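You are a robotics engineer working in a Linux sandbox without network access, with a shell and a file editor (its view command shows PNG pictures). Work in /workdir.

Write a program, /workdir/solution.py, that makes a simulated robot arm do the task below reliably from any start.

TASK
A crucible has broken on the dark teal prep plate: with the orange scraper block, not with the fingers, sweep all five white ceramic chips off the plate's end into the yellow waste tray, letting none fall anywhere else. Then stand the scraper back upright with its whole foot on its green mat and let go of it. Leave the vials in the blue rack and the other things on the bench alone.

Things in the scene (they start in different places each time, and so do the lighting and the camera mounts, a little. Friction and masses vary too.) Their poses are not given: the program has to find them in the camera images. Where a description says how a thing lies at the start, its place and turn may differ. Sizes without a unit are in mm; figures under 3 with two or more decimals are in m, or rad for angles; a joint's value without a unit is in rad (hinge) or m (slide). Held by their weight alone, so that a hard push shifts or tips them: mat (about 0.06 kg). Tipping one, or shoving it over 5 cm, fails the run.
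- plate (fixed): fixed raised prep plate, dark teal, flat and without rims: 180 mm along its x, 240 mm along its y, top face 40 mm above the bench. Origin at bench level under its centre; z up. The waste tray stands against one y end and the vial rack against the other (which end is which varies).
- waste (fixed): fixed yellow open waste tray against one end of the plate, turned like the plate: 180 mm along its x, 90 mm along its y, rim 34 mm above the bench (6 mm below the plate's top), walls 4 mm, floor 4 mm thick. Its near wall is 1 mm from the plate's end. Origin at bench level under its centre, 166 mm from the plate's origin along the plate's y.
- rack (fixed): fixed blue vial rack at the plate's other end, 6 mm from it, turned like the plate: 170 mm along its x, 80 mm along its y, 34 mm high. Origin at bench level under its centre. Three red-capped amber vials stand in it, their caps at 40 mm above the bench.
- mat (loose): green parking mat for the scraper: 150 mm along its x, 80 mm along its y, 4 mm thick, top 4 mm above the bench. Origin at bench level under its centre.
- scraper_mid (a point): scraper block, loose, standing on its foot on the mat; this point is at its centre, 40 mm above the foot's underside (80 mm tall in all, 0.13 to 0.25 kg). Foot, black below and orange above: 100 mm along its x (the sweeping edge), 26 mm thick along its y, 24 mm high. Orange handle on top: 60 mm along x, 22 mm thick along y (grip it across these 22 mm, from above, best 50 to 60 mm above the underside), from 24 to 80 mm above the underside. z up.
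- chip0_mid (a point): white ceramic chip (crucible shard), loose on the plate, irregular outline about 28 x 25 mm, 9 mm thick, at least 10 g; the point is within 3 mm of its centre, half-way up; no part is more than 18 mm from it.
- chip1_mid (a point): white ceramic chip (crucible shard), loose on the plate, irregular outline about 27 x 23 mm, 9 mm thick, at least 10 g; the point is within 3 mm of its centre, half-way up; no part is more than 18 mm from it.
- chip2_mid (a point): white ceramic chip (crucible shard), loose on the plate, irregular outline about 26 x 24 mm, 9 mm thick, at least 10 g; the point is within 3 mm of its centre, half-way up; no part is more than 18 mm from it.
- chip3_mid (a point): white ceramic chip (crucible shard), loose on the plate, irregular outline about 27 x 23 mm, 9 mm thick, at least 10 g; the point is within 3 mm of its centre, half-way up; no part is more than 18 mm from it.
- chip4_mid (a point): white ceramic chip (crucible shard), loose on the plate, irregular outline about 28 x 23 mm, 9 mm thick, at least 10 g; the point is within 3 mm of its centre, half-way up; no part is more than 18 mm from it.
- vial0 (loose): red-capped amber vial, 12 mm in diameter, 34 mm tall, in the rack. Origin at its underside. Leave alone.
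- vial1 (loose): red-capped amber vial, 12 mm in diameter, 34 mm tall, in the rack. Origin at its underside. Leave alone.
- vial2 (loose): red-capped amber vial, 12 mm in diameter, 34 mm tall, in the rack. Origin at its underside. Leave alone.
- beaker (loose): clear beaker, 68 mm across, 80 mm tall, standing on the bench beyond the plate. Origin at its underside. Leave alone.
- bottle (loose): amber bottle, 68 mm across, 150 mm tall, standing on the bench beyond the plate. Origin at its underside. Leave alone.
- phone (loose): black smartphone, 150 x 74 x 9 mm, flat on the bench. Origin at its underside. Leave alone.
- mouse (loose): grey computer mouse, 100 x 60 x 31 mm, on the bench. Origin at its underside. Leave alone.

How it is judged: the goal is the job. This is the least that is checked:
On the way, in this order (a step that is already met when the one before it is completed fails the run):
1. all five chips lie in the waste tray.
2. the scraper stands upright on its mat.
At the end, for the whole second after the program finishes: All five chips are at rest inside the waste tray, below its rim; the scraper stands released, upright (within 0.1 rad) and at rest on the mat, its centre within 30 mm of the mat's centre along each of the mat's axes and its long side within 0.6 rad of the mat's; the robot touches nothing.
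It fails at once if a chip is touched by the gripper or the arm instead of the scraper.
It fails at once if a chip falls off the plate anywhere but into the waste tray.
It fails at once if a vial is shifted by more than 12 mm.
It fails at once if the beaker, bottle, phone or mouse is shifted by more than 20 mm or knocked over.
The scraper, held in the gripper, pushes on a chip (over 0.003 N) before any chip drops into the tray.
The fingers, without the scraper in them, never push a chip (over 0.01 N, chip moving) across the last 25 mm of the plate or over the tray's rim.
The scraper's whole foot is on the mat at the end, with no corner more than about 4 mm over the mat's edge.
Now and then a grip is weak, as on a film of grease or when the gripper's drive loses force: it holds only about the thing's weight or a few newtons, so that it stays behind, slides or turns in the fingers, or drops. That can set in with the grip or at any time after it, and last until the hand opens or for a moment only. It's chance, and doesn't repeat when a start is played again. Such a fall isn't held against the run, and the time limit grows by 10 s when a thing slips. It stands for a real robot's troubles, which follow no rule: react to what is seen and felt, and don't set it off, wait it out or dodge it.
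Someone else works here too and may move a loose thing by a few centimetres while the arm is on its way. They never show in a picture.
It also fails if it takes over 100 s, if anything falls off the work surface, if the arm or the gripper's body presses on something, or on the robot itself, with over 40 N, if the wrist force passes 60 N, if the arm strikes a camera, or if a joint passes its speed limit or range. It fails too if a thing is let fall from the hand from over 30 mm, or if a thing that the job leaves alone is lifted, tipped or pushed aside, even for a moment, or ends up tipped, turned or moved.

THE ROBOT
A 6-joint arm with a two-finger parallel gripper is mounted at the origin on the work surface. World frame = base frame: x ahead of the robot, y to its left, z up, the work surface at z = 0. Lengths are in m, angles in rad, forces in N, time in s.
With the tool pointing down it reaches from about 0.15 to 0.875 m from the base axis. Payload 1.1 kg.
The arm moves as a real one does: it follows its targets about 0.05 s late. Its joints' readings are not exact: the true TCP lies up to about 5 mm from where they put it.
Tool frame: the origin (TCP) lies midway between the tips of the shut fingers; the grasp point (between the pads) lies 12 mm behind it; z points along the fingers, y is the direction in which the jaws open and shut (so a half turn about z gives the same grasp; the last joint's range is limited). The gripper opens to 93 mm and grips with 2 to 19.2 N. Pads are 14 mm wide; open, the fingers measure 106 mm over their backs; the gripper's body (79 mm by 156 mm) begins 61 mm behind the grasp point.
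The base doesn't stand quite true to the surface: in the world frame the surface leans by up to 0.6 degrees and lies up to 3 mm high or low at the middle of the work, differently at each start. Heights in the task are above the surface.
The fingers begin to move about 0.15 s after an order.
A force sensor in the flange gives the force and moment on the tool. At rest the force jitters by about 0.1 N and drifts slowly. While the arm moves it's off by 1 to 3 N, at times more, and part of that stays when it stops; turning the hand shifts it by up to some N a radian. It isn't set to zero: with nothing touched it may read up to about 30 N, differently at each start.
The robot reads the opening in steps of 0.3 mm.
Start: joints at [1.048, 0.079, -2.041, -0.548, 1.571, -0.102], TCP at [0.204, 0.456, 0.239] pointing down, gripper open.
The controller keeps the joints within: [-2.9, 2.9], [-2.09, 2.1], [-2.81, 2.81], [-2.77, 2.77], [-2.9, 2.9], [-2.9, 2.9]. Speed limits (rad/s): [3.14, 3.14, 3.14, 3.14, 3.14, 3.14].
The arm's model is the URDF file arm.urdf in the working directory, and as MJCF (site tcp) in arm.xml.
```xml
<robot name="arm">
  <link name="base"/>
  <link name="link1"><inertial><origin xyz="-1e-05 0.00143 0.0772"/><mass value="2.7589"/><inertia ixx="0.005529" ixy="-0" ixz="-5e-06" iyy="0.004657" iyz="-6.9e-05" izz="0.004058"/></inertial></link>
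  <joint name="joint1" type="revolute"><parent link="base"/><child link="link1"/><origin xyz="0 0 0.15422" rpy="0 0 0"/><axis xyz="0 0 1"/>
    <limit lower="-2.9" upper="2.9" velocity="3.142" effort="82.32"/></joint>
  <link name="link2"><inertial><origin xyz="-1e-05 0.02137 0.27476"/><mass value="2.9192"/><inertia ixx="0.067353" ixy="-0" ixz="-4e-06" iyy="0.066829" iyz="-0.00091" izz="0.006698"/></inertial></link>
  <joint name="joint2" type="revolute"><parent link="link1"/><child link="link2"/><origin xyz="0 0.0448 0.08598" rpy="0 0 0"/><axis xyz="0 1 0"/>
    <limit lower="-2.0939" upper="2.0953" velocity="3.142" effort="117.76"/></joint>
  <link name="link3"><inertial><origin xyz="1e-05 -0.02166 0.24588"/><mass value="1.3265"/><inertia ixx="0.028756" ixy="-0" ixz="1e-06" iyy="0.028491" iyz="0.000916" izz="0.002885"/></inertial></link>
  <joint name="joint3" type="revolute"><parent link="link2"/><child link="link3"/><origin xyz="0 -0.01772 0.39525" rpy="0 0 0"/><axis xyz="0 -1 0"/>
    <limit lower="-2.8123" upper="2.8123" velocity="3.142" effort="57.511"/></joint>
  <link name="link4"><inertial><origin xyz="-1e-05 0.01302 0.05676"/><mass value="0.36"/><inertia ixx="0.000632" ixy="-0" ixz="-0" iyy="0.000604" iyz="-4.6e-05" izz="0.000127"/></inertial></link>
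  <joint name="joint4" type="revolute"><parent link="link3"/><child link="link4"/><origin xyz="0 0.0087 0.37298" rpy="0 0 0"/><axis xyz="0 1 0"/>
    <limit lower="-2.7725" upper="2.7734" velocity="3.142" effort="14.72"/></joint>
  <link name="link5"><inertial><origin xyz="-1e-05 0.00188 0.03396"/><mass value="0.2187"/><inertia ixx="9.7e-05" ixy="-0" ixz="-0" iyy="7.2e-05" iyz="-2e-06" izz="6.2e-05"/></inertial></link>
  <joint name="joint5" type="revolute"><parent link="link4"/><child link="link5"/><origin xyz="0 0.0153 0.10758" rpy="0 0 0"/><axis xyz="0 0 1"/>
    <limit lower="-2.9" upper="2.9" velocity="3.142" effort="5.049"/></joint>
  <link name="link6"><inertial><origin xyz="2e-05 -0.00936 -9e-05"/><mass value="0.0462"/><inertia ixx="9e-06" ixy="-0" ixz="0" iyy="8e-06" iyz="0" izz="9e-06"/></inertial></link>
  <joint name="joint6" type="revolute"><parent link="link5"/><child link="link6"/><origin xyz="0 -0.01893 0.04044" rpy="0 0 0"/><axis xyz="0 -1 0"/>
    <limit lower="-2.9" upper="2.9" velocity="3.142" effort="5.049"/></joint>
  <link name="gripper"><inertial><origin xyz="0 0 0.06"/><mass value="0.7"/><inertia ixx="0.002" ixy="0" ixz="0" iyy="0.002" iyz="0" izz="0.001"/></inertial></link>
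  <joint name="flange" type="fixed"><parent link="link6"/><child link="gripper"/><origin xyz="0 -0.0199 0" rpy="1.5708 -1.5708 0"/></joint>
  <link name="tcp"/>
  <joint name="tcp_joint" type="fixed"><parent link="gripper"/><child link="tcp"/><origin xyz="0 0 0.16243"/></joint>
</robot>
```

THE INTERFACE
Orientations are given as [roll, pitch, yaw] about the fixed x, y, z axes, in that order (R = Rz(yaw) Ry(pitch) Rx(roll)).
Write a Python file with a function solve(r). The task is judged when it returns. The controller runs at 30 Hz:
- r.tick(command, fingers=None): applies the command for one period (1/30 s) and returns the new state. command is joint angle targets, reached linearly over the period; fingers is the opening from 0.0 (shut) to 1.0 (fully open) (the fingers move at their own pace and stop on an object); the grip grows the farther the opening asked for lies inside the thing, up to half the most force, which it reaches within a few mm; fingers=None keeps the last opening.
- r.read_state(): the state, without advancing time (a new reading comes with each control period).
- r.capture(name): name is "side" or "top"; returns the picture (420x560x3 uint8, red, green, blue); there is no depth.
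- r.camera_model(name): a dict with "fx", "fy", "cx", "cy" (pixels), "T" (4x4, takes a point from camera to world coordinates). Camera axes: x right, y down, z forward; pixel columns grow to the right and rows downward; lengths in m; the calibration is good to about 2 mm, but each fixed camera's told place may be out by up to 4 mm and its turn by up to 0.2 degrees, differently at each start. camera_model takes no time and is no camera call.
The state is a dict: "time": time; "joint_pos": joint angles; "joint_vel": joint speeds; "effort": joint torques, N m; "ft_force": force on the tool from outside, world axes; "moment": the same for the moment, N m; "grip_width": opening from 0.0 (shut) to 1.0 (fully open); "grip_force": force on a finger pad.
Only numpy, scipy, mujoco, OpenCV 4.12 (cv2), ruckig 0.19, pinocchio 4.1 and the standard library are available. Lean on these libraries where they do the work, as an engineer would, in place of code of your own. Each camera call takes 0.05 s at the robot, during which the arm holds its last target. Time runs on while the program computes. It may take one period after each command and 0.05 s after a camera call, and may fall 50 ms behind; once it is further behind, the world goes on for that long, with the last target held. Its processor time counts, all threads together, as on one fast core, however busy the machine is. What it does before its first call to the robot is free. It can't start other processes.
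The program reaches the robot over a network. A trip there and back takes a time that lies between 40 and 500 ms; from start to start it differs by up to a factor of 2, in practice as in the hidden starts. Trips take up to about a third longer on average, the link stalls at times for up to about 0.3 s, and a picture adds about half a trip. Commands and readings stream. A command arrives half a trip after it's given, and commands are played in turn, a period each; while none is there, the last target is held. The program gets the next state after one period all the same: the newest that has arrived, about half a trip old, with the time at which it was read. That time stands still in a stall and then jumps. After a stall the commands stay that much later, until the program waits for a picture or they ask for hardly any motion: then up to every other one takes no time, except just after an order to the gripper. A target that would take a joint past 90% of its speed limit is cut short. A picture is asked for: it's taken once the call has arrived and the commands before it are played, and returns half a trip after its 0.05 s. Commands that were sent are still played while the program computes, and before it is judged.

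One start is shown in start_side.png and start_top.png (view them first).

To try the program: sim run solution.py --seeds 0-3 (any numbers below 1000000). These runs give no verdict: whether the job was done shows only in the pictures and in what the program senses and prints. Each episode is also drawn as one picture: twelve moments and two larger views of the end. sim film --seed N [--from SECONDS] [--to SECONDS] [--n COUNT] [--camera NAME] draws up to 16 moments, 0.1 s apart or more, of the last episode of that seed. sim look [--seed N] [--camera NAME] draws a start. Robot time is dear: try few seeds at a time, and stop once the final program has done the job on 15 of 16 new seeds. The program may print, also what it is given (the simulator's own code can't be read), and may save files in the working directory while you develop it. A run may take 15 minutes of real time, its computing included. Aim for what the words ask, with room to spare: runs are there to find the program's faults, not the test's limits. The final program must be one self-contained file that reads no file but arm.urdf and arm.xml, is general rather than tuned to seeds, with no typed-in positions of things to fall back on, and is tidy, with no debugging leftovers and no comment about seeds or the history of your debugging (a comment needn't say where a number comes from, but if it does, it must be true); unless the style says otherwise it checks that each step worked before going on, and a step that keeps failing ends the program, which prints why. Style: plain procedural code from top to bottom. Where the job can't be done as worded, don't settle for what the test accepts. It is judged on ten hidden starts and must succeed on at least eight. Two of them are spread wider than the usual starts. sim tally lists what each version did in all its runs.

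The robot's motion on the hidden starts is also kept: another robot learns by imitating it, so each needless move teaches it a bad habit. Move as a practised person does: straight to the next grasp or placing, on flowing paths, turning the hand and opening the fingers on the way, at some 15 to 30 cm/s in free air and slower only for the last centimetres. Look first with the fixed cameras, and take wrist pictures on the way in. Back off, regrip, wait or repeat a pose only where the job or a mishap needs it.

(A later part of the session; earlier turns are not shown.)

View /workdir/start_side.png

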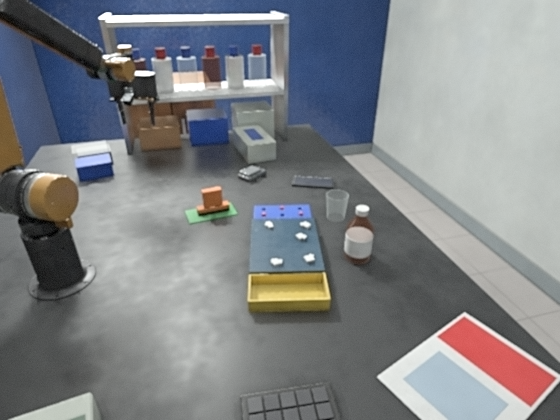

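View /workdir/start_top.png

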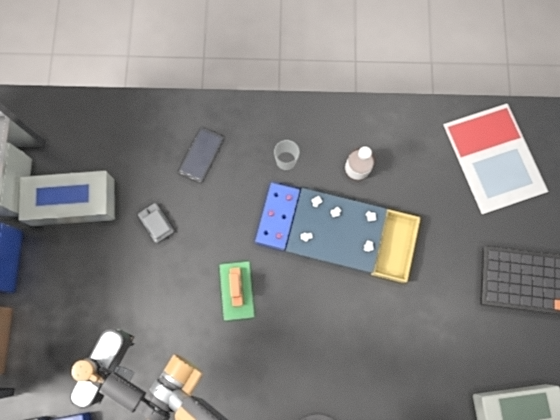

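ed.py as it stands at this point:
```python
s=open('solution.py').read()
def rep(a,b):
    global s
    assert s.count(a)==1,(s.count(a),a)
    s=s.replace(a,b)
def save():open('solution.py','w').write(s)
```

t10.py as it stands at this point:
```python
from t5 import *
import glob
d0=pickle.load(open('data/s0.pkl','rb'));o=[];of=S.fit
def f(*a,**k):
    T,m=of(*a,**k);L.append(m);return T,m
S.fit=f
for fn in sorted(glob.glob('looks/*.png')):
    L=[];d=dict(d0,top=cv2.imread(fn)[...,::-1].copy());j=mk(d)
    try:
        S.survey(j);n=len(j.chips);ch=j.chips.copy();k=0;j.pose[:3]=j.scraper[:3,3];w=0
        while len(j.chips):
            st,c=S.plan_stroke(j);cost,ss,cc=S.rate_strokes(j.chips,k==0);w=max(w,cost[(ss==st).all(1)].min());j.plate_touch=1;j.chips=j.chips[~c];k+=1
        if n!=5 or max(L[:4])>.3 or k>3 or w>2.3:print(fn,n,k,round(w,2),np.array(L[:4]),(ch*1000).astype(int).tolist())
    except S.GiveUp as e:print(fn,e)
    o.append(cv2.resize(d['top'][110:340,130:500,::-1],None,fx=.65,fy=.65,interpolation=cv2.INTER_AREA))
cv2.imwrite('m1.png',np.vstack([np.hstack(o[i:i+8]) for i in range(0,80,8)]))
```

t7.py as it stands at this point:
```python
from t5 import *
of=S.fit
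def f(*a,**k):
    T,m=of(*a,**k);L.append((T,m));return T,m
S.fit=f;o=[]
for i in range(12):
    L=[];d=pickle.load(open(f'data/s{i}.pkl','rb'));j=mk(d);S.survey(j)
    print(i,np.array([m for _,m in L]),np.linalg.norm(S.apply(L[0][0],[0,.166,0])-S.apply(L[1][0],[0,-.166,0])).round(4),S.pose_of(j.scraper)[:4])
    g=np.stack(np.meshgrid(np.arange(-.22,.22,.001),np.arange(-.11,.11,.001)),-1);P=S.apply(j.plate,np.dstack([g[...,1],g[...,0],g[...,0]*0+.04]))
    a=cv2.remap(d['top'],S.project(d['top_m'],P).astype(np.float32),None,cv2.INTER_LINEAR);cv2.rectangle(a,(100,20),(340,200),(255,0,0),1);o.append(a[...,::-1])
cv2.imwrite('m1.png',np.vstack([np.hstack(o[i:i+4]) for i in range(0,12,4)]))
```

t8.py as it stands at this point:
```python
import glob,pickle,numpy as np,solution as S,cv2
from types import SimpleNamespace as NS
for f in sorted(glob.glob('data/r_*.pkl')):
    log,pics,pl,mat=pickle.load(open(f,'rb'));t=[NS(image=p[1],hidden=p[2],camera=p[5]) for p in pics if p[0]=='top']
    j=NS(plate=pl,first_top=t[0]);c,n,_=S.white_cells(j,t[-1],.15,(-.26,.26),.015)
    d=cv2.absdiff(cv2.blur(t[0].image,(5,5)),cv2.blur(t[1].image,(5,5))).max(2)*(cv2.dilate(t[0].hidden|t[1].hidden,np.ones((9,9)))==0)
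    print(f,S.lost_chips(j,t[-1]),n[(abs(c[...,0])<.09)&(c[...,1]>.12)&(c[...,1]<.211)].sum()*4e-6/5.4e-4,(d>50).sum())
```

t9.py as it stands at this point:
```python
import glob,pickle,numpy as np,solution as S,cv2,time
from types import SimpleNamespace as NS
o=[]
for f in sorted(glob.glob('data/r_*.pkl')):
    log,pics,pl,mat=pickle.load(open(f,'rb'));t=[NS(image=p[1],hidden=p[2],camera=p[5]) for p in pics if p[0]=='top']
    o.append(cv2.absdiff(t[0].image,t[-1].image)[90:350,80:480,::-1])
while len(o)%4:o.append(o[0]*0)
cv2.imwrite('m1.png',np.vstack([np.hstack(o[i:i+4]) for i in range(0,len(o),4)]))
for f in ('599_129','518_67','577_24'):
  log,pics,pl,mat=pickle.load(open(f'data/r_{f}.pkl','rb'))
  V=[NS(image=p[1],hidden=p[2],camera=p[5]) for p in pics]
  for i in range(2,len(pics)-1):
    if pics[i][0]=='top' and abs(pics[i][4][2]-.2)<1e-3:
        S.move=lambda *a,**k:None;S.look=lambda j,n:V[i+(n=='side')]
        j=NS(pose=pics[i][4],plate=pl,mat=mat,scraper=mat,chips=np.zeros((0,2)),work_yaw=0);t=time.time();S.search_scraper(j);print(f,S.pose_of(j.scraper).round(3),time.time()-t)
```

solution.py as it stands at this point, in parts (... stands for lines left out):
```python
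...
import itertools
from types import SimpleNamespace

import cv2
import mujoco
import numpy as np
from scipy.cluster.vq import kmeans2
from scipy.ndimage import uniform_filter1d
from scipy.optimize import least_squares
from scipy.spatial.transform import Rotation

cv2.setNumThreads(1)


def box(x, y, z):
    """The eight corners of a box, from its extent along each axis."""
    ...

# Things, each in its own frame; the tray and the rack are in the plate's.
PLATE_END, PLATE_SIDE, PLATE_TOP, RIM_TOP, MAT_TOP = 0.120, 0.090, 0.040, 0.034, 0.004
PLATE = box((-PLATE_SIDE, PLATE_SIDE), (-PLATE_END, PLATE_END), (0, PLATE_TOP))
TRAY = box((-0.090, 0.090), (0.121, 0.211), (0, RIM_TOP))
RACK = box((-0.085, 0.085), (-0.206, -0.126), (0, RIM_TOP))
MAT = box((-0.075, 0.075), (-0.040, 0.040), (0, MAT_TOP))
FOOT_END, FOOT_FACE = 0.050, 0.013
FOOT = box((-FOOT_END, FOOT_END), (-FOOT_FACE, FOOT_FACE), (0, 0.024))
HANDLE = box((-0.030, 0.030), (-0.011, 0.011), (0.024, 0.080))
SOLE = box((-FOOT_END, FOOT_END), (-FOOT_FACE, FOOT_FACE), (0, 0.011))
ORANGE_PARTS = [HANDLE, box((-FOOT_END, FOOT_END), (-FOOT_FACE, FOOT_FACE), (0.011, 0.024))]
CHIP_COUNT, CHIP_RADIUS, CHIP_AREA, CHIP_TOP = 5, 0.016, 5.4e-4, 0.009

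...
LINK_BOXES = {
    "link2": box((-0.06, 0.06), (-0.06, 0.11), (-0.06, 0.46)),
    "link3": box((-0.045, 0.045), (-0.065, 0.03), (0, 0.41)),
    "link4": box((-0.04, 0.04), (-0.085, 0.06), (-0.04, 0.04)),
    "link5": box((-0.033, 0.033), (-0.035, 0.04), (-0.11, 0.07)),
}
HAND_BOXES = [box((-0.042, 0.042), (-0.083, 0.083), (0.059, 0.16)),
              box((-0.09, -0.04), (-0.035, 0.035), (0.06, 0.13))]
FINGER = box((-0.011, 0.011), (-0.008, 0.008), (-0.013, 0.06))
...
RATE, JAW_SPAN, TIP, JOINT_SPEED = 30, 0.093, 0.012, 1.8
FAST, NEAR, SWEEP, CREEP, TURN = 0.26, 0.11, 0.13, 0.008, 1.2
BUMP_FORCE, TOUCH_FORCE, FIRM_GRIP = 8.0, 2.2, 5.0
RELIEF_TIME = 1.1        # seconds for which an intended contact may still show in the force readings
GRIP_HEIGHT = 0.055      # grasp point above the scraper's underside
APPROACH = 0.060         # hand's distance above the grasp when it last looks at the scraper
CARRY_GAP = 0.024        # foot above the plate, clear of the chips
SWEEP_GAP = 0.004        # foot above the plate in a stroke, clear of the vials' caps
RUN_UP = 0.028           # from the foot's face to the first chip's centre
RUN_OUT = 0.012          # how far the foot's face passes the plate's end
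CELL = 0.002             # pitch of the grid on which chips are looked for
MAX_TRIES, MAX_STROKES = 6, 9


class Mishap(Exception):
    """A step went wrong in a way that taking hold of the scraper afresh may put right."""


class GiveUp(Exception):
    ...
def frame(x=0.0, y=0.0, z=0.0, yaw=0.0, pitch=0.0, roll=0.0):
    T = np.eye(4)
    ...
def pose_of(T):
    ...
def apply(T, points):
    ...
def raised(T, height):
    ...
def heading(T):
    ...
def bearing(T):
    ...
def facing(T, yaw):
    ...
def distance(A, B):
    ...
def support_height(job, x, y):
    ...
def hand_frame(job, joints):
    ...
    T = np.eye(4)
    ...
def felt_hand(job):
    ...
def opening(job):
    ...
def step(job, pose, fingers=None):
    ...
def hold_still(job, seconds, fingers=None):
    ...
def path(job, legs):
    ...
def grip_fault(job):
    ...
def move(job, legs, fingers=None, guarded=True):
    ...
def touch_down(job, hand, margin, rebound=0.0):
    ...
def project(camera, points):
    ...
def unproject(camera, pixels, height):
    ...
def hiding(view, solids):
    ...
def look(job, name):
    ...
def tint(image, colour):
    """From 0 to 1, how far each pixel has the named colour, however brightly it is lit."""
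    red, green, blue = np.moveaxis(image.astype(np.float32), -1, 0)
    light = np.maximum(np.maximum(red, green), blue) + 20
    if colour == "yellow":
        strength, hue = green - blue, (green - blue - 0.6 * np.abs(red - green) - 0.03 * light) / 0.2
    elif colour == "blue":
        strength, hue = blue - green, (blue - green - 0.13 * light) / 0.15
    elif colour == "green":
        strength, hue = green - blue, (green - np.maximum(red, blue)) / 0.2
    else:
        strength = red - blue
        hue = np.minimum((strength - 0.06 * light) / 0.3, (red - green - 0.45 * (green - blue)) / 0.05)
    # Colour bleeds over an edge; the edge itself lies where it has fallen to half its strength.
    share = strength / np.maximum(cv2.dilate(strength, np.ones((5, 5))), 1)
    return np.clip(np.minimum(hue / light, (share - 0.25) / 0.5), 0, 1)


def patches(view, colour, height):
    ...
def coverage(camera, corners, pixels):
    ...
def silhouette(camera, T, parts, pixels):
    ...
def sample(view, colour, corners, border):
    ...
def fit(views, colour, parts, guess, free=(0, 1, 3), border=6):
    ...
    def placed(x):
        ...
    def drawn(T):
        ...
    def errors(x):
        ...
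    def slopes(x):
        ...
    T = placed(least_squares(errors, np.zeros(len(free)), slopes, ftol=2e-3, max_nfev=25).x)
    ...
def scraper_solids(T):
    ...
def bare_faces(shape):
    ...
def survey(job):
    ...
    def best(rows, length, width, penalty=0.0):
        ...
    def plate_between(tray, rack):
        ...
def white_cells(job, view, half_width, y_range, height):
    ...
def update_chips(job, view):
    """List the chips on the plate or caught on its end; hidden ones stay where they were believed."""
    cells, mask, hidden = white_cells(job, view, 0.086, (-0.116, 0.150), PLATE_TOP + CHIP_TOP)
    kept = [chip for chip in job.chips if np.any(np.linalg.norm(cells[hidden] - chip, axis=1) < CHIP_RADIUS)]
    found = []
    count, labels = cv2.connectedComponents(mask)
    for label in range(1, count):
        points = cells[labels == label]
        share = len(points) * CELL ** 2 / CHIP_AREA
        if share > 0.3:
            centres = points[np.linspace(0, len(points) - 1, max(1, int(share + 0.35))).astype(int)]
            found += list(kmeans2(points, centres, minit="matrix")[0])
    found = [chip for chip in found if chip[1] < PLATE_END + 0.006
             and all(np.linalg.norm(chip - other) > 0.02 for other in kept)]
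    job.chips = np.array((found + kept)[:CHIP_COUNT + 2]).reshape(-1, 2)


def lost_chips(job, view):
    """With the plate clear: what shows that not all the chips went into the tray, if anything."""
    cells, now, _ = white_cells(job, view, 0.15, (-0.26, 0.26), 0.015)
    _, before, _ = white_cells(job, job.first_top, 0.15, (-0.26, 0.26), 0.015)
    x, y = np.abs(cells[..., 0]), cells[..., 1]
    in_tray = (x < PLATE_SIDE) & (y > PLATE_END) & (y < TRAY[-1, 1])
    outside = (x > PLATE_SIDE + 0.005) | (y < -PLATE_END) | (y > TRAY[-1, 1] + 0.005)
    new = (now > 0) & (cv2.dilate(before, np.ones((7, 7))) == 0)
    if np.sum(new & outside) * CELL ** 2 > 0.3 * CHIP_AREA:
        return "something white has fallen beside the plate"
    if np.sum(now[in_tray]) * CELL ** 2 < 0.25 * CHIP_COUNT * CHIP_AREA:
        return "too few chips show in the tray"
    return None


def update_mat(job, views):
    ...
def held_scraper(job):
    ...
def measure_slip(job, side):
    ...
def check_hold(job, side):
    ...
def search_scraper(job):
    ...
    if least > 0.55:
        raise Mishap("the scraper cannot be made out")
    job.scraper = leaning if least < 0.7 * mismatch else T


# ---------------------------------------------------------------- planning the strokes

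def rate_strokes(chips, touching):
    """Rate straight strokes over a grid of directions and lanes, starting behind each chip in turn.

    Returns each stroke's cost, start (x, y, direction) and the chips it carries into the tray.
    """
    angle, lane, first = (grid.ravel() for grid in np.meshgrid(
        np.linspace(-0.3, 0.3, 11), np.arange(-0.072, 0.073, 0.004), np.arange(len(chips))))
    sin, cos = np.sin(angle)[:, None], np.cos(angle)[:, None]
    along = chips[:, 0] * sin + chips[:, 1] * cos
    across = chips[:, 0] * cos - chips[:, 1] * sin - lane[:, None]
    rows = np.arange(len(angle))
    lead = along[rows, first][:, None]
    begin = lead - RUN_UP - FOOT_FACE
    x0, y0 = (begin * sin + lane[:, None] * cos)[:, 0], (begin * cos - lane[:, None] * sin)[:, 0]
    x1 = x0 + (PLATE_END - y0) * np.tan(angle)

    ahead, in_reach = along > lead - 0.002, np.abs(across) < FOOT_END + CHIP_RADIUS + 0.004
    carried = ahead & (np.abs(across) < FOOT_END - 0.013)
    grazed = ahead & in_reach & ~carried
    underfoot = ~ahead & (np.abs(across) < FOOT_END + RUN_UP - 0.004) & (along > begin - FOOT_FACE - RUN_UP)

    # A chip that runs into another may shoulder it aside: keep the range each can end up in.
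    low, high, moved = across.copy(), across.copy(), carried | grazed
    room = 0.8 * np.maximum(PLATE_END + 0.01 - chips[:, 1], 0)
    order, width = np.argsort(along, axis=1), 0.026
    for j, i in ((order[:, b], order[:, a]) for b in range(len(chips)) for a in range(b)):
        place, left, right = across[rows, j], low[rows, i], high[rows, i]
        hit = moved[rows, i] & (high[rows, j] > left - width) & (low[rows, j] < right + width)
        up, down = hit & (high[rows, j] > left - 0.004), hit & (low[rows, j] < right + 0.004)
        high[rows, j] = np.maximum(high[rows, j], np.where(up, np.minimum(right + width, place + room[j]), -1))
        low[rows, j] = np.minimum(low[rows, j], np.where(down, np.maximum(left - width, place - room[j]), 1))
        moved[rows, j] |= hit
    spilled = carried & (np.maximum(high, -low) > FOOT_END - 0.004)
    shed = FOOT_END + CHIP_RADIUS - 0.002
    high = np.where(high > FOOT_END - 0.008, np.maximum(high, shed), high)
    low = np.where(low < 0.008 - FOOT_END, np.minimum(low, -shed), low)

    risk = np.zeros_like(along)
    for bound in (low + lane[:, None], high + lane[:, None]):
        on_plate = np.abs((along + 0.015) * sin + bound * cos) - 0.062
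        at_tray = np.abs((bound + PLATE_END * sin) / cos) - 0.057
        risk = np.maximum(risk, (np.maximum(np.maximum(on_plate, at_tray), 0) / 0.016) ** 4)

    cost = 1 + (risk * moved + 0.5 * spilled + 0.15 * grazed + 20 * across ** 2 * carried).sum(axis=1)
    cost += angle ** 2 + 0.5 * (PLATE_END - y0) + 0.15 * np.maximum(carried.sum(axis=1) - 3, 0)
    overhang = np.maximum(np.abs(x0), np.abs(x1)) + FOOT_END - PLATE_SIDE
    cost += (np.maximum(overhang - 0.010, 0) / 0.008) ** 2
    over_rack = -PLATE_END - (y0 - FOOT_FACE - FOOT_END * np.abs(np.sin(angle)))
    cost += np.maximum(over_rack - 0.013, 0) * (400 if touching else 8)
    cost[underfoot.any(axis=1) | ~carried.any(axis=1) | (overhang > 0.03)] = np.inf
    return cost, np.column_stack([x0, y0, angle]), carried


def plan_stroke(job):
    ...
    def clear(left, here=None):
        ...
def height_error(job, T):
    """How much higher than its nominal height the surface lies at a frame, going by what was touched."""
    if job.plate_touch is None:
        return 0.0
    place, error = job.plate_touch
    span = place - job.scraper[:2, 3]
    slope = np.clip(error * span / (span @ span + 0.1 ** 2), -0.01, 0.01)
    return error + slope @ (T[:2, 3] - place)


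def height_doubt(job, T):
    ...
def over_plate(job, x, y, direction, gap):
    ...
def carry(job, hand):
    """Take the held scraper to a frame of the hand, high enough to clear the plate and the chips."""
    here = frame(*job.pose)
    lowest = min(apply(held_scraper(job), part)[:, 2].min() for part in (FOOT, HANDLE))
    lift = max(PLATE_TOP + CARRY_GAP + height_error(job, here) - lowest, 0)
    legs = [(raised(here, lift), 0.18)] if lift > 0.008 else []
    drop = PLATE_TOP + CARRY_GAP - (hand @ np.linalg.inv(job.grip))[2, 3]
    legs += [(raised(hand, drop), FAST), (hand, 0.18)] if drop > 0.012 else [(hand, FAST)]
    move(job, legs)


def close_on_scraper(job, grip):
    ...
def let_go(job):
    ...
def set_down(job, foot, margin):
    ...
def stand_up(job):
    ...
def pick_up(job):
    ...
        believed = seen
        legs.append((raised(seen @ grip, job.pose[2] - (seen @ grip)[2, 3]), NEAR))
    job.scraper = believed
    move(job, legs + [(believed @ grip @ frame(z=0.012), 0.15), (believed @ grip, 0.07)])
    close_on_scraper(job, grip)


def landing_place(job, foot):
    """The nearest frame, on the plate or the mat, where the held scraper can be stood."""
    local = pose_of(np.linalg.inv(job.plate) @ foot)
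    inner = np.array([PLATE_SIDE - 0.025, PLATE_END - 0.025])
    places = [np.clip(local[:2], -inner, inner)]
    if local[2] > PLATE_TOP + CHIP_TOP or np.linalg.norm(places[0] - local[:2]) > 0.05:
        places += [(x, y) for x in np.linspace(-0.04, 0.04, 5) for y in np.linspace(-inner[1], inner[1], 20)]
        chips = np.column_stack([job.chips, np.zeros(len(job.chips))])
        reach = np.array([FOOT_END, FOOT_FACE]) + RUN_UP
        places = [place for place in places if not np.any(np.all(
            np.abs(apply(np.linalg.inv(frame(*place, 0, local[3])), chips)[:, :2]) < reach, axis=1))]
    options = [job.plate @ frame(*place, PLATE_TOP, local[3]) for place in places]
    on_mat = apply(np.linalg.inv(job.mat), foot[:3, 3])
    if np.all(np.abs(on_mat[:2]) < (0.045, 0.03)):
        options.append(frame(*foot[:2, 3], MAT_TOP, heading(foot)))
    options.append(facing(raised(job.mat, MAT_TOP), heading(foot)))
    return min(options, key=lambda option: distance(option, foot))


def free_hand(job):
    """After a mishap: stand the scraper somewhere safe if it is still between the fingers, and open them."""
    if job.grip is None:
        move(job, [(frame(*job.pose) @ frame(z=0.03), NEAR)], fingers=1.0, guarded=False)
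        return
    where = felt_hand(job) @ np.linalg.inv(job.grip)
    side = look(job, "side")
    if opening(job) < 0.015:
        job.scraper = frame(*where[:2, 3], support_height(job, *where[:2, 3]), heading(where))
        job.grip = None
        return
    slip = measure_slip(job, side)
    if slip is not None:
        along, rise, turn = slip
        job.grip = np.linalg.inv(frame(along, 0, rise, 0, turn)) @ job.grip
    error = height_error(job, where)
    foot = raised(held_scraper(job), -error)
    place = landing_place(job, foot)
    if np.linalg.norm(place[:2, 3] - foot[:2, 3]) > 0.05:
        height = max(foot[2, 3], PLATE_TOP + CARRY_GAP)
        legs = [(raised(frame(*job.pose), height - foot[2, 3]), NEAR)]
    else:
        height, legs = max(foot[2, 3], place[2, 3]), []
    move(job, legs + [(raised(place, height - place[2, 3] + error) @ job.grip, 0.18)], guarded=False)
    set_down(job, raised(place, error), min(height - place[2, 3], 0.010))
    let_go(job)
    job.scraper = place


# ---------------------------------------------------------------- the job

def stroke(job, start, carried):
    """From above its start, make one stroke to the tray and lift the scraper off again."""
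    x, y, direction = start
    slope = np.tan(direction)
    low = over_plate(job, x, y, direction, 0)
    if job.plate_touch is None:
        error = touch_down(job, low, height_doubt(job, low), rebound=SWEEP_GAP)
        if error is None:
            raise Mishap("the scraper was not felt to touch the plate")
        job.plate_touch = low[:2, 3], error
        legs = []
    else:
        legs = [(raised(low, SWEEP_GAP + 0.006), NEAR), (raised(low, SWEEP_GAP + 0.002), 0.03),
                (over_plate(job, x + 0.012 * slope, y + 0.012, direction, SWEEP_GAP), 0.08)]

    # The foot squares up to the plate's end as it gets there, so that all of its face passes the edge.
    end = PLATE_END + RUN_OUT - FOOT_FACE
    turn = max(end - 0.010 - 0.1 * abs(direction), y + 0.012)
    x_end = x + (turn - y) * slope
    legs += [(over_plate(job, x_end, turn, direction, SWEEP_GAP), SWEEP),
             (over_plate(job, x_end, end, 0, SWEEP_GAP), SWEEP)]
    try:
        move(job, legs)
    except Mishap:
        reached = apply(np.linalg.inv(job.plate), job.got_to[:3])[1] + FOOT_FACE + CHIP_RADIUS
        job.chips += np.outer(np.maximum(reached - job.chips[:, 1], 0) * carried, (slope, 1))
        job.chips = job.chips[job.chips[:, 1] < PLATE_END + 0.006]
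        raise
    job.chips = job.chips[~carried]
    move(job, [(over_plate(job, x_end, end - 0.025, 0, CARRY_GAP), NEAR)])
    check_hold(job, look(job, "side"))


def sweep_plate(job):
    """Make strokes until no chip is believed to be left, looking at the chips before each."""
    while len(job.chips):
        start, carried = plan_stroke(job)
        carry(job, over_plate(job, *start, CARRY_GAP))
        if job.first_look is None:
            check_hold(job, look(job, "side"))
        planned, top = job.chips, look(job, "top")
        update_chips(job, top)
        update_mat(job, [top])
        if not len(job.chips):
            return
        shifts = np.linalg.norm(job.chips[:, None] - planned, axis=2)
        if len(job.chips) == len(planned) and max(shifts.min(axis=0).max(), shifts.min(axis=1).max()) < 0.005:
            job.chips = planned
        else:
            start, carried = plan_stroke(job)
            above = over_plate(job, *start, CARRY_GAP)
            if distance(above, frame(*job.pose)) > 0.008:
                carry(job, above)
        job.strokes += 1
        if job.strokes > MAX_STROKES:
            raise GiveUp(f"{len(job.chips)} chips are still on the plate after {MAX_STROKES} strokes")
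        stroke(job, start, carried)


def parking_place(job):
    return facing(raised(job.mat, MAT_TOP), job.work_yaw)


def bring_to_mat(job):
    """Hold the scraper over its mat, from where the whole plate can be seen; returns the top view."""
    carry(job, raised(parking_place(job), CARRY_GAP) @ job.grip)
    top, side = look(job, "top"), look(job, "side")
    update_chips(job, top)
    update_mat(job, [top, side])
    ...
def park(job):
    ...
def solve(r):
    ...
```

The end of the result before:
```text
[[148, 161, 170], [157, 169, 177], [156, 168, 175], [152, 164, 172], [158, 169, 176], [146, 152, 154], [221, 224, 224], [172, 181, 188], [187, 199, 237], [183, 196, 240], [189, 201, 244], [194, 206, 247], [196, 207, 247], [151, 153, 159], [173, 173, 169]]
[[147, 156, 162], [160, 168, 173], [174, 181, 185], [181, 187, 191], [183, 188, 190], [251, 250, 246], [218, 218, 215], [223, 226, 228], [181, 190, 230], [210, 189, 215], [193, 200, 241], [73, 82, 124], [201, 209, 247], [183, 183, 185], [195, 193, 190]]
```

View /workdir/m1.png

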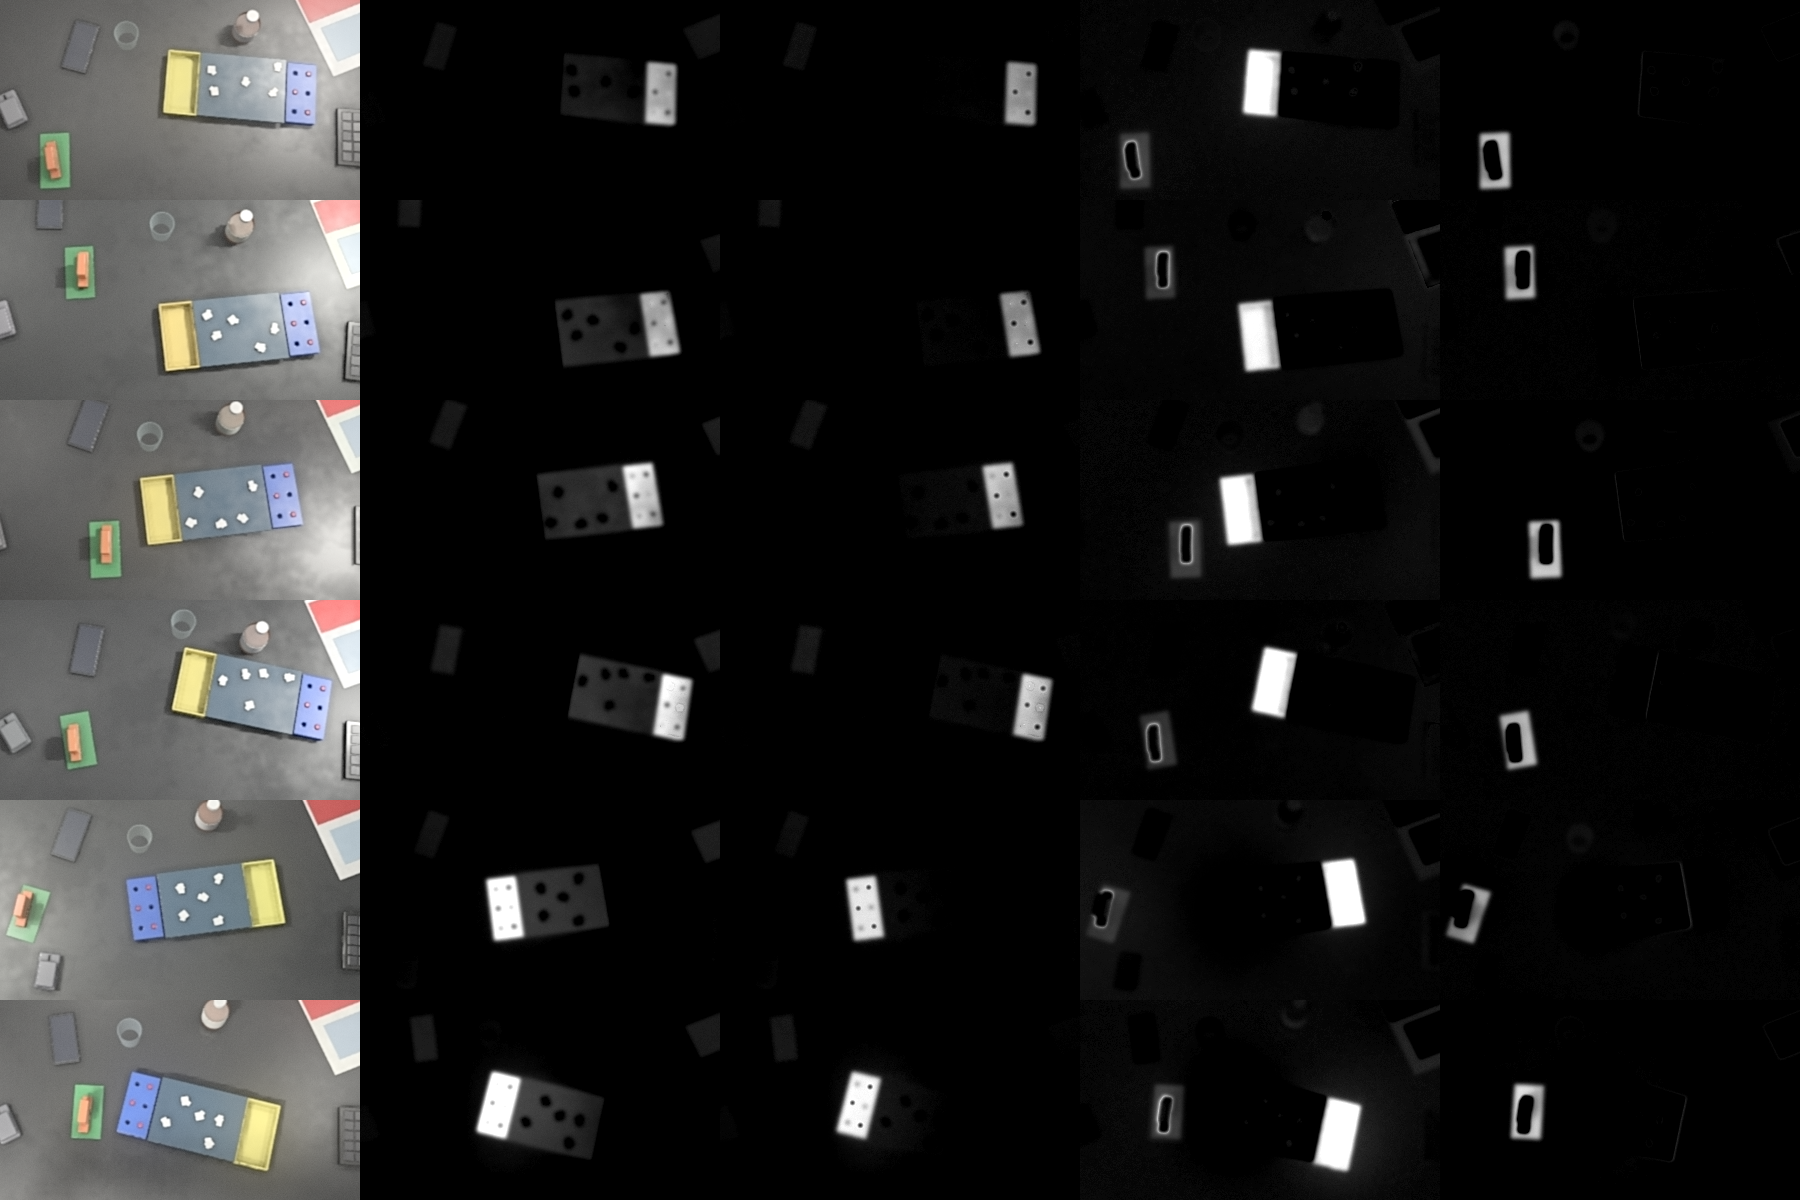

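```bash
cd /workdir; python - <<'E'
from ed import *
import ed
rep("    light = np.maximum(np.maximum(red, green), blue) + 20\n","    light = np.minimum(np.maximum(np.maximum(red, green), blue) + 20, 170)  # more than this is glare\n")
rep("np.abs(red - green) - 0.03 * light) / 0.2","np.abs(red - green) - 0.06 * light) / 0.2")
rep("(blue - green - 0.13 * light) / 0.15","(blue - green - 0.6 * np.abs(red - green) - 0.06 * light) / 0.1")
rep('''def rate_strokes(chips, touching):''','''def over_vials(y, direction):
    """How far the foot, at the start of a stroke, reaches back to where the vials may be."""
    return np.maximum(VIALS_BEGIN - (y - FOOT_FACE - FOOT_END * np.abs(np.sin(direction))), 0)


def rate_strokes(chips, touching):''')
rep('''    over_rack = -PLATE_END - (y0 - FOOT_FACE - FOOT_END * np.abs(np.sin(angle)))
    cost += np.maximum(over_rack - 0.013, 0) * (400 if touching else 8)
''','''    cost += 8 * over_vials(y0, angle) + 0.8 * (touching & (over_vials(y0, angle) > 0))
''')
rep("    Returns each stroke's cost,","    A stroke that is to begin by touching the plate should not begin over the vials.\n    Returns each stroke's cost,")
rep("FOOT_END, FOOT_FACE = 0.050, 0.013","VIALS_BEGIN = -0.134     # plate y beyond which the foot could come down on a vial's cap\nFOOT_END, FOOT_FACE = 0.050, 0.013")
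a=ed.s.index("def landing_place");b=ed.s.index("    options = [job.plate @ frame(*place")
ed.s=ed.s[:a]+'''def free_places(job, yaw):
    """Places on the plate where the foot, turned by yaw in the plate's frame, is clear of the chips."""
    chips = np.column_stack([job.chips, np.zeros(len(job.chips))])
    turn, reach = frame(yaw=-yaw), np.array([FOOT_END, FOOT_FACE]) + RUN_UP
    return [(x, y) for x in np.linspace(-0.05, 0.05, 11) for y in np.linspace(-0.105, 0.105, 43)
            if not np.any(np.all(np.abs(apply(turn, chips - (x, y, 0))[:, :2]) < reach, axis=1))]


def landing_place(job, foot):
    """The nearest frame, on the plate or the mat, where the held scraper can be stood."""
    local = pose_of(np.linalg.inv(job.plate) @ foot)
    inner = np.array([PLATE_SIDE, PLATE_END]) - 0.025
    places = [np.clip(local[:2], -inner, inner)]
    if local[2] > PLATE_TOP + CHIP_TOP or np.linalg.norm(places[0] - local[:2]) > 0.05:
        places = [place for place in free_places(job, local[3]) if abs(place[1]) <= inner[1]]
'''+ed.s[b:]
rep('''def stroke(job, start, carried):''','''def feel_plate(job, x, y, direction, rebound):
    """Touch the plate with the foot to learn its height."""
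    low = over_plate(job, x, y, direction, 0)
    error = touch_down(job, low, height_doubt(job, low), rebound)
    if error is None:
        raise Mishap("the scraper was not felt to touch the plate")
    job.plate_touch = low[:2, 3], error


def stroke(job, start, carried):''')
rep('''    low = over_plate(job, x, y, direction, 0)
    if job.plate_touch is None:
        error = touch_down(job, low, height_doubt(job, low), rebound=SWEEP_GAP)
        if error is None:
            raise Mishap("the scraper was not felt to touch the plate")
        job.plate_touch = low[:2, 3], error
        legs = []
    else:
''','''    if job.plate_touch is None:
        feel_plate(job, *start, SWEEP_GAP)
        legs = []
    else:
        low = over_plate(job, *start, 0)
''')
a=ed.s.index("def sweep_plate");b=ed.s.index("def parking_place")
ed.s=ed.s[:a]+'''def sweep_plate(job):
    """Make strokes until no chip is believed to be left, looking at the chips before each."""
    while len(job.chips):
        start, carried = plan_stroke(job)
        goal = start
        if job.plate_touch is None and over_vials(*start[1:]):
            spots = free_places(job, 0)
            if not spots:
                raise GiveUp("the plate has no free place to touch")
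            goal = (*min(spots, key=lambda spot: np.linalg.norm(spot - start[:2])), 0)
        above = over_plate(job, *goal, CARRY_GAP)
        if distance(above, frame(*job.pose)) > 0.008:
            carry(job, above)
            if job.first_look is None:
                check_hold(job, look(job, "side"))
            planned, top = job.chips, look(job, "top")
            update_chips(job, top)
            update_mat(job, [top])
            if not same_chips(job.chips, planned):
                continue
            job.chips = planned
        if goal is not start:
            feel_plate(job, *goal, CARRY_GAP)
            continue
        job.strokes += 1
        if job.strokes > MAX_STROKES:
            raise GiveUp(f"{len(job.chips)} chips are still on the plate after {MAX_STROKES} strokes")
        stroke(job, start, carried)


'''+ed.s[b:]
rep('''def lost_chips(''','''def same_chips(a, b):
    return len(a) == len(b) and max(directed_hausdorff(a, b)[0], directed_hausdorff(b, a)[0]) < 0.005


def lost_chips(''')
rep("from scipy.spatial.transform","from scipy.spatial.distance import directed_hausdorff\nfrom scipy.spatial.transform")
save()
E
OMP_NUM_THREADS=1 python t10.py; python t7.py; python t8.py;  OMP_NUM_THREADS=1 python t9.py; sed -n '/^def stroke/,$p' solution.py
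```

```text
0 [0.084 0.11  0.18  0.178 0.098] 0.3329 [0.472 0.398 0.004 0.29 ]
1 [0.083 0.097 0.167 0.185 0.093] 0.3315 [0.426 0.4   0.004 2.942]
2 [0.069 0.116 0.143 0.172 0.135] 0.3317 [0.43  0.293 0.004 2.863]
3 [0.073 0.117 0.178 0.16  0.117] 0.3321 [0.52  0.354 0.004 2.88 ]
4 [0.071 0.108 0.149 0.154 0.102] 0.3328 [0.516 0.341 0.004 0.062]
5 [0.065 0.11  0.149 0.157 0.1  ] 0.3329 [0.511 0.321 0.004 0.405]
6 [0.098 0.131 0.188 0.17  0.095] 0.3337 [0.391 0.351 0.004 2.873]
7 [0.063 0.115 0.276 0.166 0.106] 0.3318 [ 0.589  0.346  0.004 -3.131]
8 [0.079 0.104 0.129 0.183 0.099] 0.3323 [0.376 0.29  0.004 0.256]
9 [0.06  0.095 0.195 0.168 0.109] 0.3337 [0.572 0.315 0.004 0.306]
10 [0.111 0.11  0.137 0.202 0.098] 0.3321 [0.376 0.325 0.004 3.136]
11 [0.09  0.105 0.126 0.176 0.073] 0.3328 [0.468 0.355 0.004 0.281]
data/r_478_160.pkl None 1.9481481481481482 185
data/r_518_67.pkl None 4.192592592592592 1203
data/r_521_89.pkl None 3.2666666666666666 6
data/r_538_98.pkl None 3.859259259259259 5
data/r_541_112.pkl None 3.4148148148148145 167
data/r_577_24.pkl None 3.3259259259259255 4
data/r_587_113.pkl None 2.355555555555555 0
data/r_593_197.pkl None 3.562962962962963 40
data/r_595_-16.pkl None 3.333333333333333 405
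data/r_599_129.pkl None 3.2222222222222223 1196
data/r_605_-12.pkl something white has fallen beside the plate 2.096296296296296 24
data/r_608_61.pkl None 3.511111111111111 30
data/r_637_46.pkl None 3.9777777777777774 0
599_129 [ 0.464  0.378  0.013 -2.836  0.     1.571] 0.3487544059753418
599_129 [ 0.444  0.363  0.013 -2.803  0.     1.571] 0.3412942886352539
599_129 [ 0.418  0.352  0.013 -2.794  0.     1.571] 0.3247566223144531
518_67 [0.582 0.288 0.013 0.269 0.    1.571] 0.35854458808898926
577_24 [ 0.438  0.328  0.013 -0.171  0.     1.571] 0.43029022216796875
def stroke(job, start, carried):
    """From above its start, make one stroke to the tray and lift the scraper off again."""
    x, y, direction = start
    slope = np.tan(direction)
    if job.plate_touch is None:
        feel_plate(job, *start, SWEEP_GAP)
        legs = []
    else:
        low = over_plate(job, *start, 0)
        legs = [(raised(low, SWEEP_GAP + 0.006), NEAR), (raised(low, SWEEP_GAP + 0.002), 0.03),
                (over_plate(job, x + 0.012 * slope, y + 0.012, direction, SWEEP_GAP), 0.08)]

    # The foot squares up to the plate's end as it gets there, so that all of its face passes the edge.
    end = PLATE_END + RUN_OUT - FOOT_FACE
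    turn = max(end - 0.010 - 0.1 * abs(direction), y + 0.012)
    x_end = x + (turn - y) * slope
    legs += [(over_plate(job, x_end, turn, direction, SWEEP_GAP), SWEEP),
             (over_plate(job, x_end, end, 0, SWEEP_GAP), SWEEP)]
    try:
        move(job, legs)
    except Mishap:
        reached = apply(np.linalg.inv(job.plate), job.got_to[:3])[1] + FOOT_FACE + CHIP_RADIUS
        job.chips += np.outer(np.maximum(reached - job.chips[:, 1], 0) * carried, (slope, 1))
        job.chips = job.chips[job.chips[:, 1] < PLATE_END + 0.006]
        raise
    job.chips = job.chips[~carried]
    move(job, [(over_plate(job, x_end, end - 0.025, 0, CARRY_GAP), NEAR)])
    check_hold(job, look(job, "side"))


def sweep_plate(job):
    """Make strokes until no chip is believed to be left, looking at the chips before each."""
    while len(job.chips):
        start, carried = plan_stroke(job)
        goal = start
        if job.plate_touch is None and over_vials(*start[1:]):
            spots = free_places(job, 0)
            if not spots:
                raise GiveUp("the plate has no free place to touch")
            goal = (*min(spots, key=lambda spot: np.linalg.norm(spot - start[:2])), 0)
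        above = over_plate(job, *goal, CARRY_GAP)
        if distance(above, frame(*job.pose)) > 0.008:
            carry(job, above)
            if job.first_look is None:
                check_hold(job, look(job, "side"))
            planned, top = job.chips, look(job, "top")
            update_chips(job, top)
            update_mat(job, [top])
            if not same_chips(job.chips, planned):
                continue
            job.chips = planned
        if goal is not start:
            feel_plate(job, *goal, CARRY_GAP)
            continue
        job.strokes += 1
        if job.strokes > MAX_STROKES:
            raise GiveUp(f"{len(job.chips)} chips are still on the plate after {MAX_STROKES} strokes")
        stroke(job, start, carried)


def parking_place(job):
    return facing(raised(job.mat, MAT_TOP), job.work_yaw)


def bring_to_mat(job):
    """Hold the scraper over its mat, from where the whole plate can be seen; returns the top view."""
    carry(job, raised(parking_place(job), CARRY_GAP) @ job.grip)
    top, side = look(job, "top"), look(job, "side")
    update_chips(job, top)
    update_mat(job, [top, side])
    check_hold(job, side)
    return top


def park(job):
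    """Stand the scraper on the middle of the mat, let go, and see that it stands there."""
    place = parking_place(job)
    margin = height_doubt(job, place)
    if not set_down(job, place, margin):
        raise Mishap("the scraper was not felt to land on the mat")
    let_go(job)
    hand = frame(*job.pose)
    move(job, [(raised(hand, 0.02), NEAR), (raised(hand, APPROACH + 0.01), 0.2)], guarded=False)
    seen, mismatch = fit([look(job, "side")], "orange", ORANGE_PARTS, place, border=12)
    foot = apply(np.linalg.inv(job.mat) @ seen, FOOT)
    if mismatch > 0.4 or np.any(np.abs(foot[:, :2]) > MAT[-1, :2]):
        raise Mishap("the scraper does not stand on its mat")


def solve(r):
    model = mujoco.MjModel.from_xml_path("arm.xml")
    job = SimpleNamespace(robot=r, model=model, data=mujoco.MjData(model), chips=np.zeros((0, 2)), strokes=0,
                          grip=None,          # the hand's frame in the scraper's, while it is held
                          first_look=None,    # where the side camera first checked this grip, and what it showed
                          plate_touch=None,   # where the plate was touched with this grip, and its height error
                          weak_readings=0, free_force=None, pressing_until=0.0)
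    job.cameras = {name: r.camera_model(name) for name in ("top", "side")}
    job.state = r.read_state()
    job.joints = np.array(job.state["joint_pos"])
    job.pose = pose_of(felt_hand(job))
    try:
        survey(job)
        for _ in range(MAX_TRIES):
            try:
                pick_up(job)
                while True:
                    sweep_plate(job)
                    top = bring_to_mat(job)
                    if not len(job.chips):
                        break
                park(job)
                loss = lost_chips(job, top)
                if loss:
                    raise GiveUp(f"the plate is clear and the scraper is parked, but {loss}")
                print(f"Done: the chips are in the tray after {job.strokes} strokes and the scraper is parked.")
                return
            except Mishap as mishap:
                print(f"{job.state['time']:.1f} s: {mishap}")
                free_hand(job)
        raise GiveUp(f"still not done after {MAX_TRIES} tries")
    except GiveUp as reason:
        print(f"Stopped: {reason}")
```

```bash
cd /workdir; python - <<'E'
from ed import *
import ed
a=ed.s.index("def sweep_plate");b=ed.s.index("def parking_place")
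ed.s=ed.s[:a]+'''def hover(job, x, y, direction):
    """Hold the foot above a place on the plate; the first time with a grip, see that it has held."""
    above = over_plate(job, x, y, direction, CARRY_GAP)
    if distance(above, frame(*job.pose)) > 0.008:
        carry(job, above)
    if job.first_look is None:
        check_hold(job, look(job, "side"))


def sweep_plate(job):
    """Make strokes until no chip is believed to be left, looking at the chips before each."""
    while len(job.chips) and job.strokes < MAX_STROKES:
        start, carried = plan_stroke(job)
        if job.plate_touch is None and over_vials(*start[1:]):
            spots = free_places(job, 0)
            if not spots:
                raise GiveUp("the plate has no free place to touch")
            spot = min(spots, key=lambda place: np.linalg.norm(place - start[:2]))
            hover(job, *spot, 0)
            feel_plate(job, *spot, 0, CARRY_GAP)
        job.strokes += 1
        hover(job, *start)
        planned, top = job.chips, look(job, "top")
        update_chips(job, top)
        update_mat(job, [top])
        if not len(job.chips):
            return
        if same_chips(job.chips, planned):
            job.chips = planned
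        else:
            start, carried = plan_stroke(job)
            if job.plate_touch is None and over_vials(*start[1:]):
                continue
            hover(job, *start)
        stroke(job, start, carried)


'''+ed.s[b:]
rep('''    # The foot squares up to the plate's end as it gets there, so that all of its face passes the edge.
    end = PLATE_END + RUN_OUT - FOOT_FACE
''','''    # What seems caught on the edge gets one longer stroke. If it stays, it stands below the foot, in the tray.
    end = PLATE_END + RUN_OUT - FOOT_FACE
    on_edge = np.any(job.chips[carried, 1] > PLATE_END - 0.004)
    if on_edge:
        end += 0.008
    # The foot squares up to the plate's end as it gets there, so that all of its face passes the edge.
''')
rep("    job.chips = job.chips[~carried]\n","    job.chips = job.chips[~carried]\n    if on_edge:\n        job.chips_end = PLATE_END - 0.004\n")
rep("job.chips[job.chips[:, 1] < PLATE_END + 0.006]","job.chips[job.chips[:, 1] < job.chips_end]")
rep("if chip[1] < PLATE_END + 0.006","if chip[1] < job.chips_end")
rep("MAX_STROKES = 6, 9","MAX_STROKES = 6, 8")
a=ed.s.index("def solve")
ed.s=ed.s[:a]+'''def solve(r):
    model = mujoco.MjModel.from_xml_path("arm.xml")
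    job = SimpleNamespace(
        robot=r, model=model, data=mujoco.MjData(model), state=r.read_state(),
        cameras={name: r.camera_model(name) for name in ("top", "side")},
        chips=np.zeros((0, 2)),         # (x, y) in the plate's frame of the chips still to be swept
        chips_end=PLATE_END + 0.006,    # plate y from which a chip counts as in the tray
        strokes=0,
        grip=None,                      # the hand's frame in the scraper's, while it is held
        first_look=None,                # where the side camera first checked this grip, and what it showed
        plate_touch=None,               # where the plate was touched with this grip, and its height error
        weak_readings=0,                # readings in a row with too little grip force
        free_force=None,                # the wrist force with nothing touched
        pressing_until=0.0,             # time until which an intended contact may show in that force
        got_to=None)                    # the farthest pose of the last guarded move
    job.joints = np.array(job.state["joint_pos"])
    job.pose = pose_of(felt_hand(job))
    try:
        survey(job)
        for _ in range(MAX_TRIES):
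            try:
                pick_up(job)
                while True:
                    sweep_plate(job)
                    top = bring_to_mat(job)
                    if not len(job.chips) or job.strokes >= MAX_STROKES:
                        break
                park(job)
                break
            except Mishap as mishap:
                print(f"{job.state['time']:.1f} s: {mishap}")
                free_hand(job)
        else:
            raise GiveUp(f"still not done after {MAX_TRIES} tries")
        if len(job.chips):
            raise GiveUp(f"{len(job.chips)} chips are still on the plate after {MAX_STROKES} strokes")
        loss = lost_chips(job, top)
        if loss:
            raise GiveUp(f"the plate is clear and the scraper is parked, but {loss}")
        print("Done: the chips are in the tray and the scraper stands on its mat.")
    except GiveUp as reason:
        print(f"Stopped: {reason}")
'''
rep("def stroke(job, start, carried):","def stroke(job, start, carried):")
rep('''    """Take the held scraper to a frame''','''    """Take the held scraper to a frame''')
rep("def free_hand(job):\n    \"\"\"After a mishap: stand the scraper somewhere safe if it is still between the fingers, and open them.\"\"\"","def free_hand(job):\n    \"\"\"After a mishap: if the scraper is still between the fingers, stand it somewhere safe and let go.\"\"\"")
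save()
E
cat solution.py wrap.py > dev.py; sim run dev.py --seeds 102,123,143,167
```

```text
seed 102: ran (24.72 s, 0.14 s of it while the program computed)
  peaks (forces smoothed over 0.04 s; joint_speed as a share of its limit): {'wrist_N': 13.07, 'joint_speed': 0.27}
  printed:
      0.7 update_chips [[66, -97], [-9, -87], [15, -10], [-20, 75], [39, 86]]
      0.7 survey (array([ 0.587, -0.177, -0.122]), array([0.402, 0.348, 0.16 ]))
      2.5 fit (np.float64(0.09), array([-0.   , -0.001,  0.046]))
      3.9 update_chips [[66, -97], [-9, -87], [14, -10], [-20, 75], [39, 86]]
      4.0 plan_stroke (array([0.004, 0.034, 0.   ]), array([0, 0, 0, 1, 1]))
      7.2 measure_slip [ 0.001  0.001 -0.01 ]
      7.6 update_chips [[66, -97], [-9, -87], [14, -10], [-20, 75], [39, 86]]
      10.1 touch_down -2.6 margin 7.9
      12.1 measure_slip [-0.001 -0.001 -0.001]
      12.1 plan_stroke (array([ 0.038, -0.144, -0.18 ]), array([1, 1, 1]))
      13.8 update_chips [[14, -10], [66, -97], [-9, -87]]
      17.6 measure_slip [-0.002 -0.     0.009]
      20.7 update_chips []
      20.7 measure_slip [-0.003  0.001 -0.003]
      21.8 touch_down 0.1 margin 2.0
      23.2 fit (np.float64(0.09), array([-0.001,  0.005,  0.057]))
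      23.2 lost_chips None
    Done: the chips are in the tray and the scraper stands on its mat.
    data/r_587_177.pkl
seed 123: ran (28.41 s, 0.07 s of it while the program computed)
  peaks (forces smoothed over 0.04 s; joint_speed as a share of its limit): {'wrist_N': 20.12, 'joint_speed': 0.23}
  printed:
      0.9 update_chips [[-63, -90], [56, -89], [-4, -84], [-14, -29], [-48, 46]]
      0.9 survey (array([ 0.495, -0.039, -0.186]), array([0.4  , 0.429, 0.23 ]))
      2.8 fit (np.float64(0.07), array([ 0.001, -0.   ,  0.051]))
      4.3 update_chips [[-63, -90], [56, -89], [-4, -84], [-14, -29], [-48, 46]]
      4.3 plan_stroke (array([-0.036, -0.13 ,  0.   ]), array([1, 0, 1, 1, 1]))
      7.4 measure_slip [-0.001  0.004 -0.002]
      10.1 touch_down -3.2 margin 7.3
      11.6 update_chips [[-14, -29], [-48, 46], [-63, -90], [56, -89], [-4, -84]]
      15.3 measure_slip [ 0.001 -0.003 -0.02 ]
      15.3 plan_stroke (array([ 0.044, -0.13 ,  0.   ]), array([1]))
      17.1 update_chips [[56, -89]]
      20.9 measure_slip [-0.001 -0.003  0.024]
      24.1 update_chips []
      24.1 measure_slip [-0.002  0.002  0.02 ]
      25.4 touch_down -0.5 margin 2.2
      27.0 fit (np.float64(0.07), array([0.001, 0.007, 0.11 ]))
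      27.0 lost_chips None
    Done: the chips are in the tray and the scraper stands on its mat.
    data/r_494_38.pkl
seed 143: ran (29.03 s, 0.07 s of it while the program computed)
  peaks (forces smoothed over 0.04 s; joint_speed as a share of its limit): {'wrist_N': 15.07, 'joint_speed': 0.28}
  printed:
      0.7 update_chips [[31, -87], [-52, -47], [-60, 11], [31, 59], [-48, 90]]
      0.7 survey (array([ 0.537, -0.081,  0.094]), array([0.432, 0.231, 3.116]))
      2.9 fit (np.float64(0.1), array([-0.   , -0.001,  0.04 ]))
      4.4 update_chips [[31, -87], [-52, -47], [-60, 11], [31, 59], [-48, 90]]
      4.4 plan_stroke (array([-0.051, -0.09 ,  0.24 ]), array([0, 1, 1, 0, 0]))
    5.3 s: the scraper left the fingers
      6.8 fit (np.float64(0.11), array([-0.003,  0.01 ,  0.036]))
      8.3 update_chips [[31, -87], [-52, -47], [-60, 12], [31, 59], [-48, 90]]
      8.4 plan_stroke (array([-0.051, -0.09 ,  0.24 ]), array([0, 1, 1, 0, 0]))
      11.1 measure_slip [0.    0.001 0.003]
      11.5 update_chips [[-60, 11], [31, 59], [-48, 91], [31, -87], [-52, -47]]
      14.0 touch_down -3.7 margin 6.6
      17.1 measure_slip [-0.    -0.001  0.019]
      17.1 plan_stroke (array([ 0.043, -0.127, -0.24 ]), array([1, 1, 1]))
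      18.8 update_chips [[31, -87]]
      18.8 plan_stroke (array([ 0.044, -0.128,  0.   ]), array([1]))
      22.5 measure_slip [0.    0.    0.001]
      24.9 update_chips []
      24.9 measure_slip [-0.001  0.001  0.011]
      26.1 touch_down -0.4 margin 2.1
      27.6 fit (np.float64(0.09), array([0.001, 0.003, 0.05 ]))
      27.6 lost_chips None
    Done: the chips are in the tray and the scraper stands on its mat.
    data/r_536_80.pkl
seed 167: ran (29.0 s, 0.08 s of it while the program computed)
  peaks (forces smoothed over 0.04 s; joint_speed as a share of its limit): {'wrist_N': 18.97, 'joint_speed': 0.36}
  printed:
      0.6 update_chips [[62, -87], [58, -16], [-39, 6], [45, 32], [15, 90]]
      0.6 survey (array([ 0.595, -0.194, -0.209]), array([0.456, 0.299, 0.122]))
      2.7 fit (np.float64(0.08), array([-0.  ,  0.  ,  0.03]))
      4.1 update_chips [[62, -88], [58, -17], [-39, 6], [46, 32], [15, 90]]
      4.2 plan_stroke (array([-0.036, -0.035,  0.12 ]), array([0, 0, 1, 0, 1]))
      7.3 measure_slip [-0.001  0.002 -0.01 ]
      7.7 update_chips [[15, 90], [62, -88], [58, -17], [-39, 6], [46, 32]]
      9.7 touch_down 0.5 margin 7.9
      12.3 measure_slip [-0.001 -0.     0.015]
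      12.3 plan_stroke (array([ 0.042, -0.137, -0.3  ]), array([1, 0, 0]))
      13.9 update_chips [[58, -16], [45, 31], [62, -88]]
      17.7 measure_slip [-0.001 -0.     0.014]
      17.7 plan_stroke (array([ 0.044, -0.058,  0.   ]), array([1, 1]))
      19.1 update_chips [[62, 15], [47, 62], [58, -17]]
      19.1 plan_stroke (array([ 0.048, -0.058, -0.06 ]), array([1, 1, 1]))
      22.1 measure_slip [-0.    -0.     0.009]
      25.1 update_chips []
      25.1 measure_slip [ 0.001 -0.002  0.   ]
      26.1 touch_down 0.0 margin 2.1
      27.6 fit (np.float64(0.09), array([ 0.001, -0.001,  0.06 ]))
      27.6 lost_chips None
    Done: the chips are in the tray and the scraper stands on its mat.
    data/r_595_193.pkl
seed 102 drawn, picture: /workdir/pics/film_44_102.png
seed 123 drawn, picture: /workdir/pics/film_44_123.png
seed 143 drawn, picture: /workdir/pics/film_44_143.png
seed 167 drawn, picture: /workdir/pics/film_44_167.png
4 run
```

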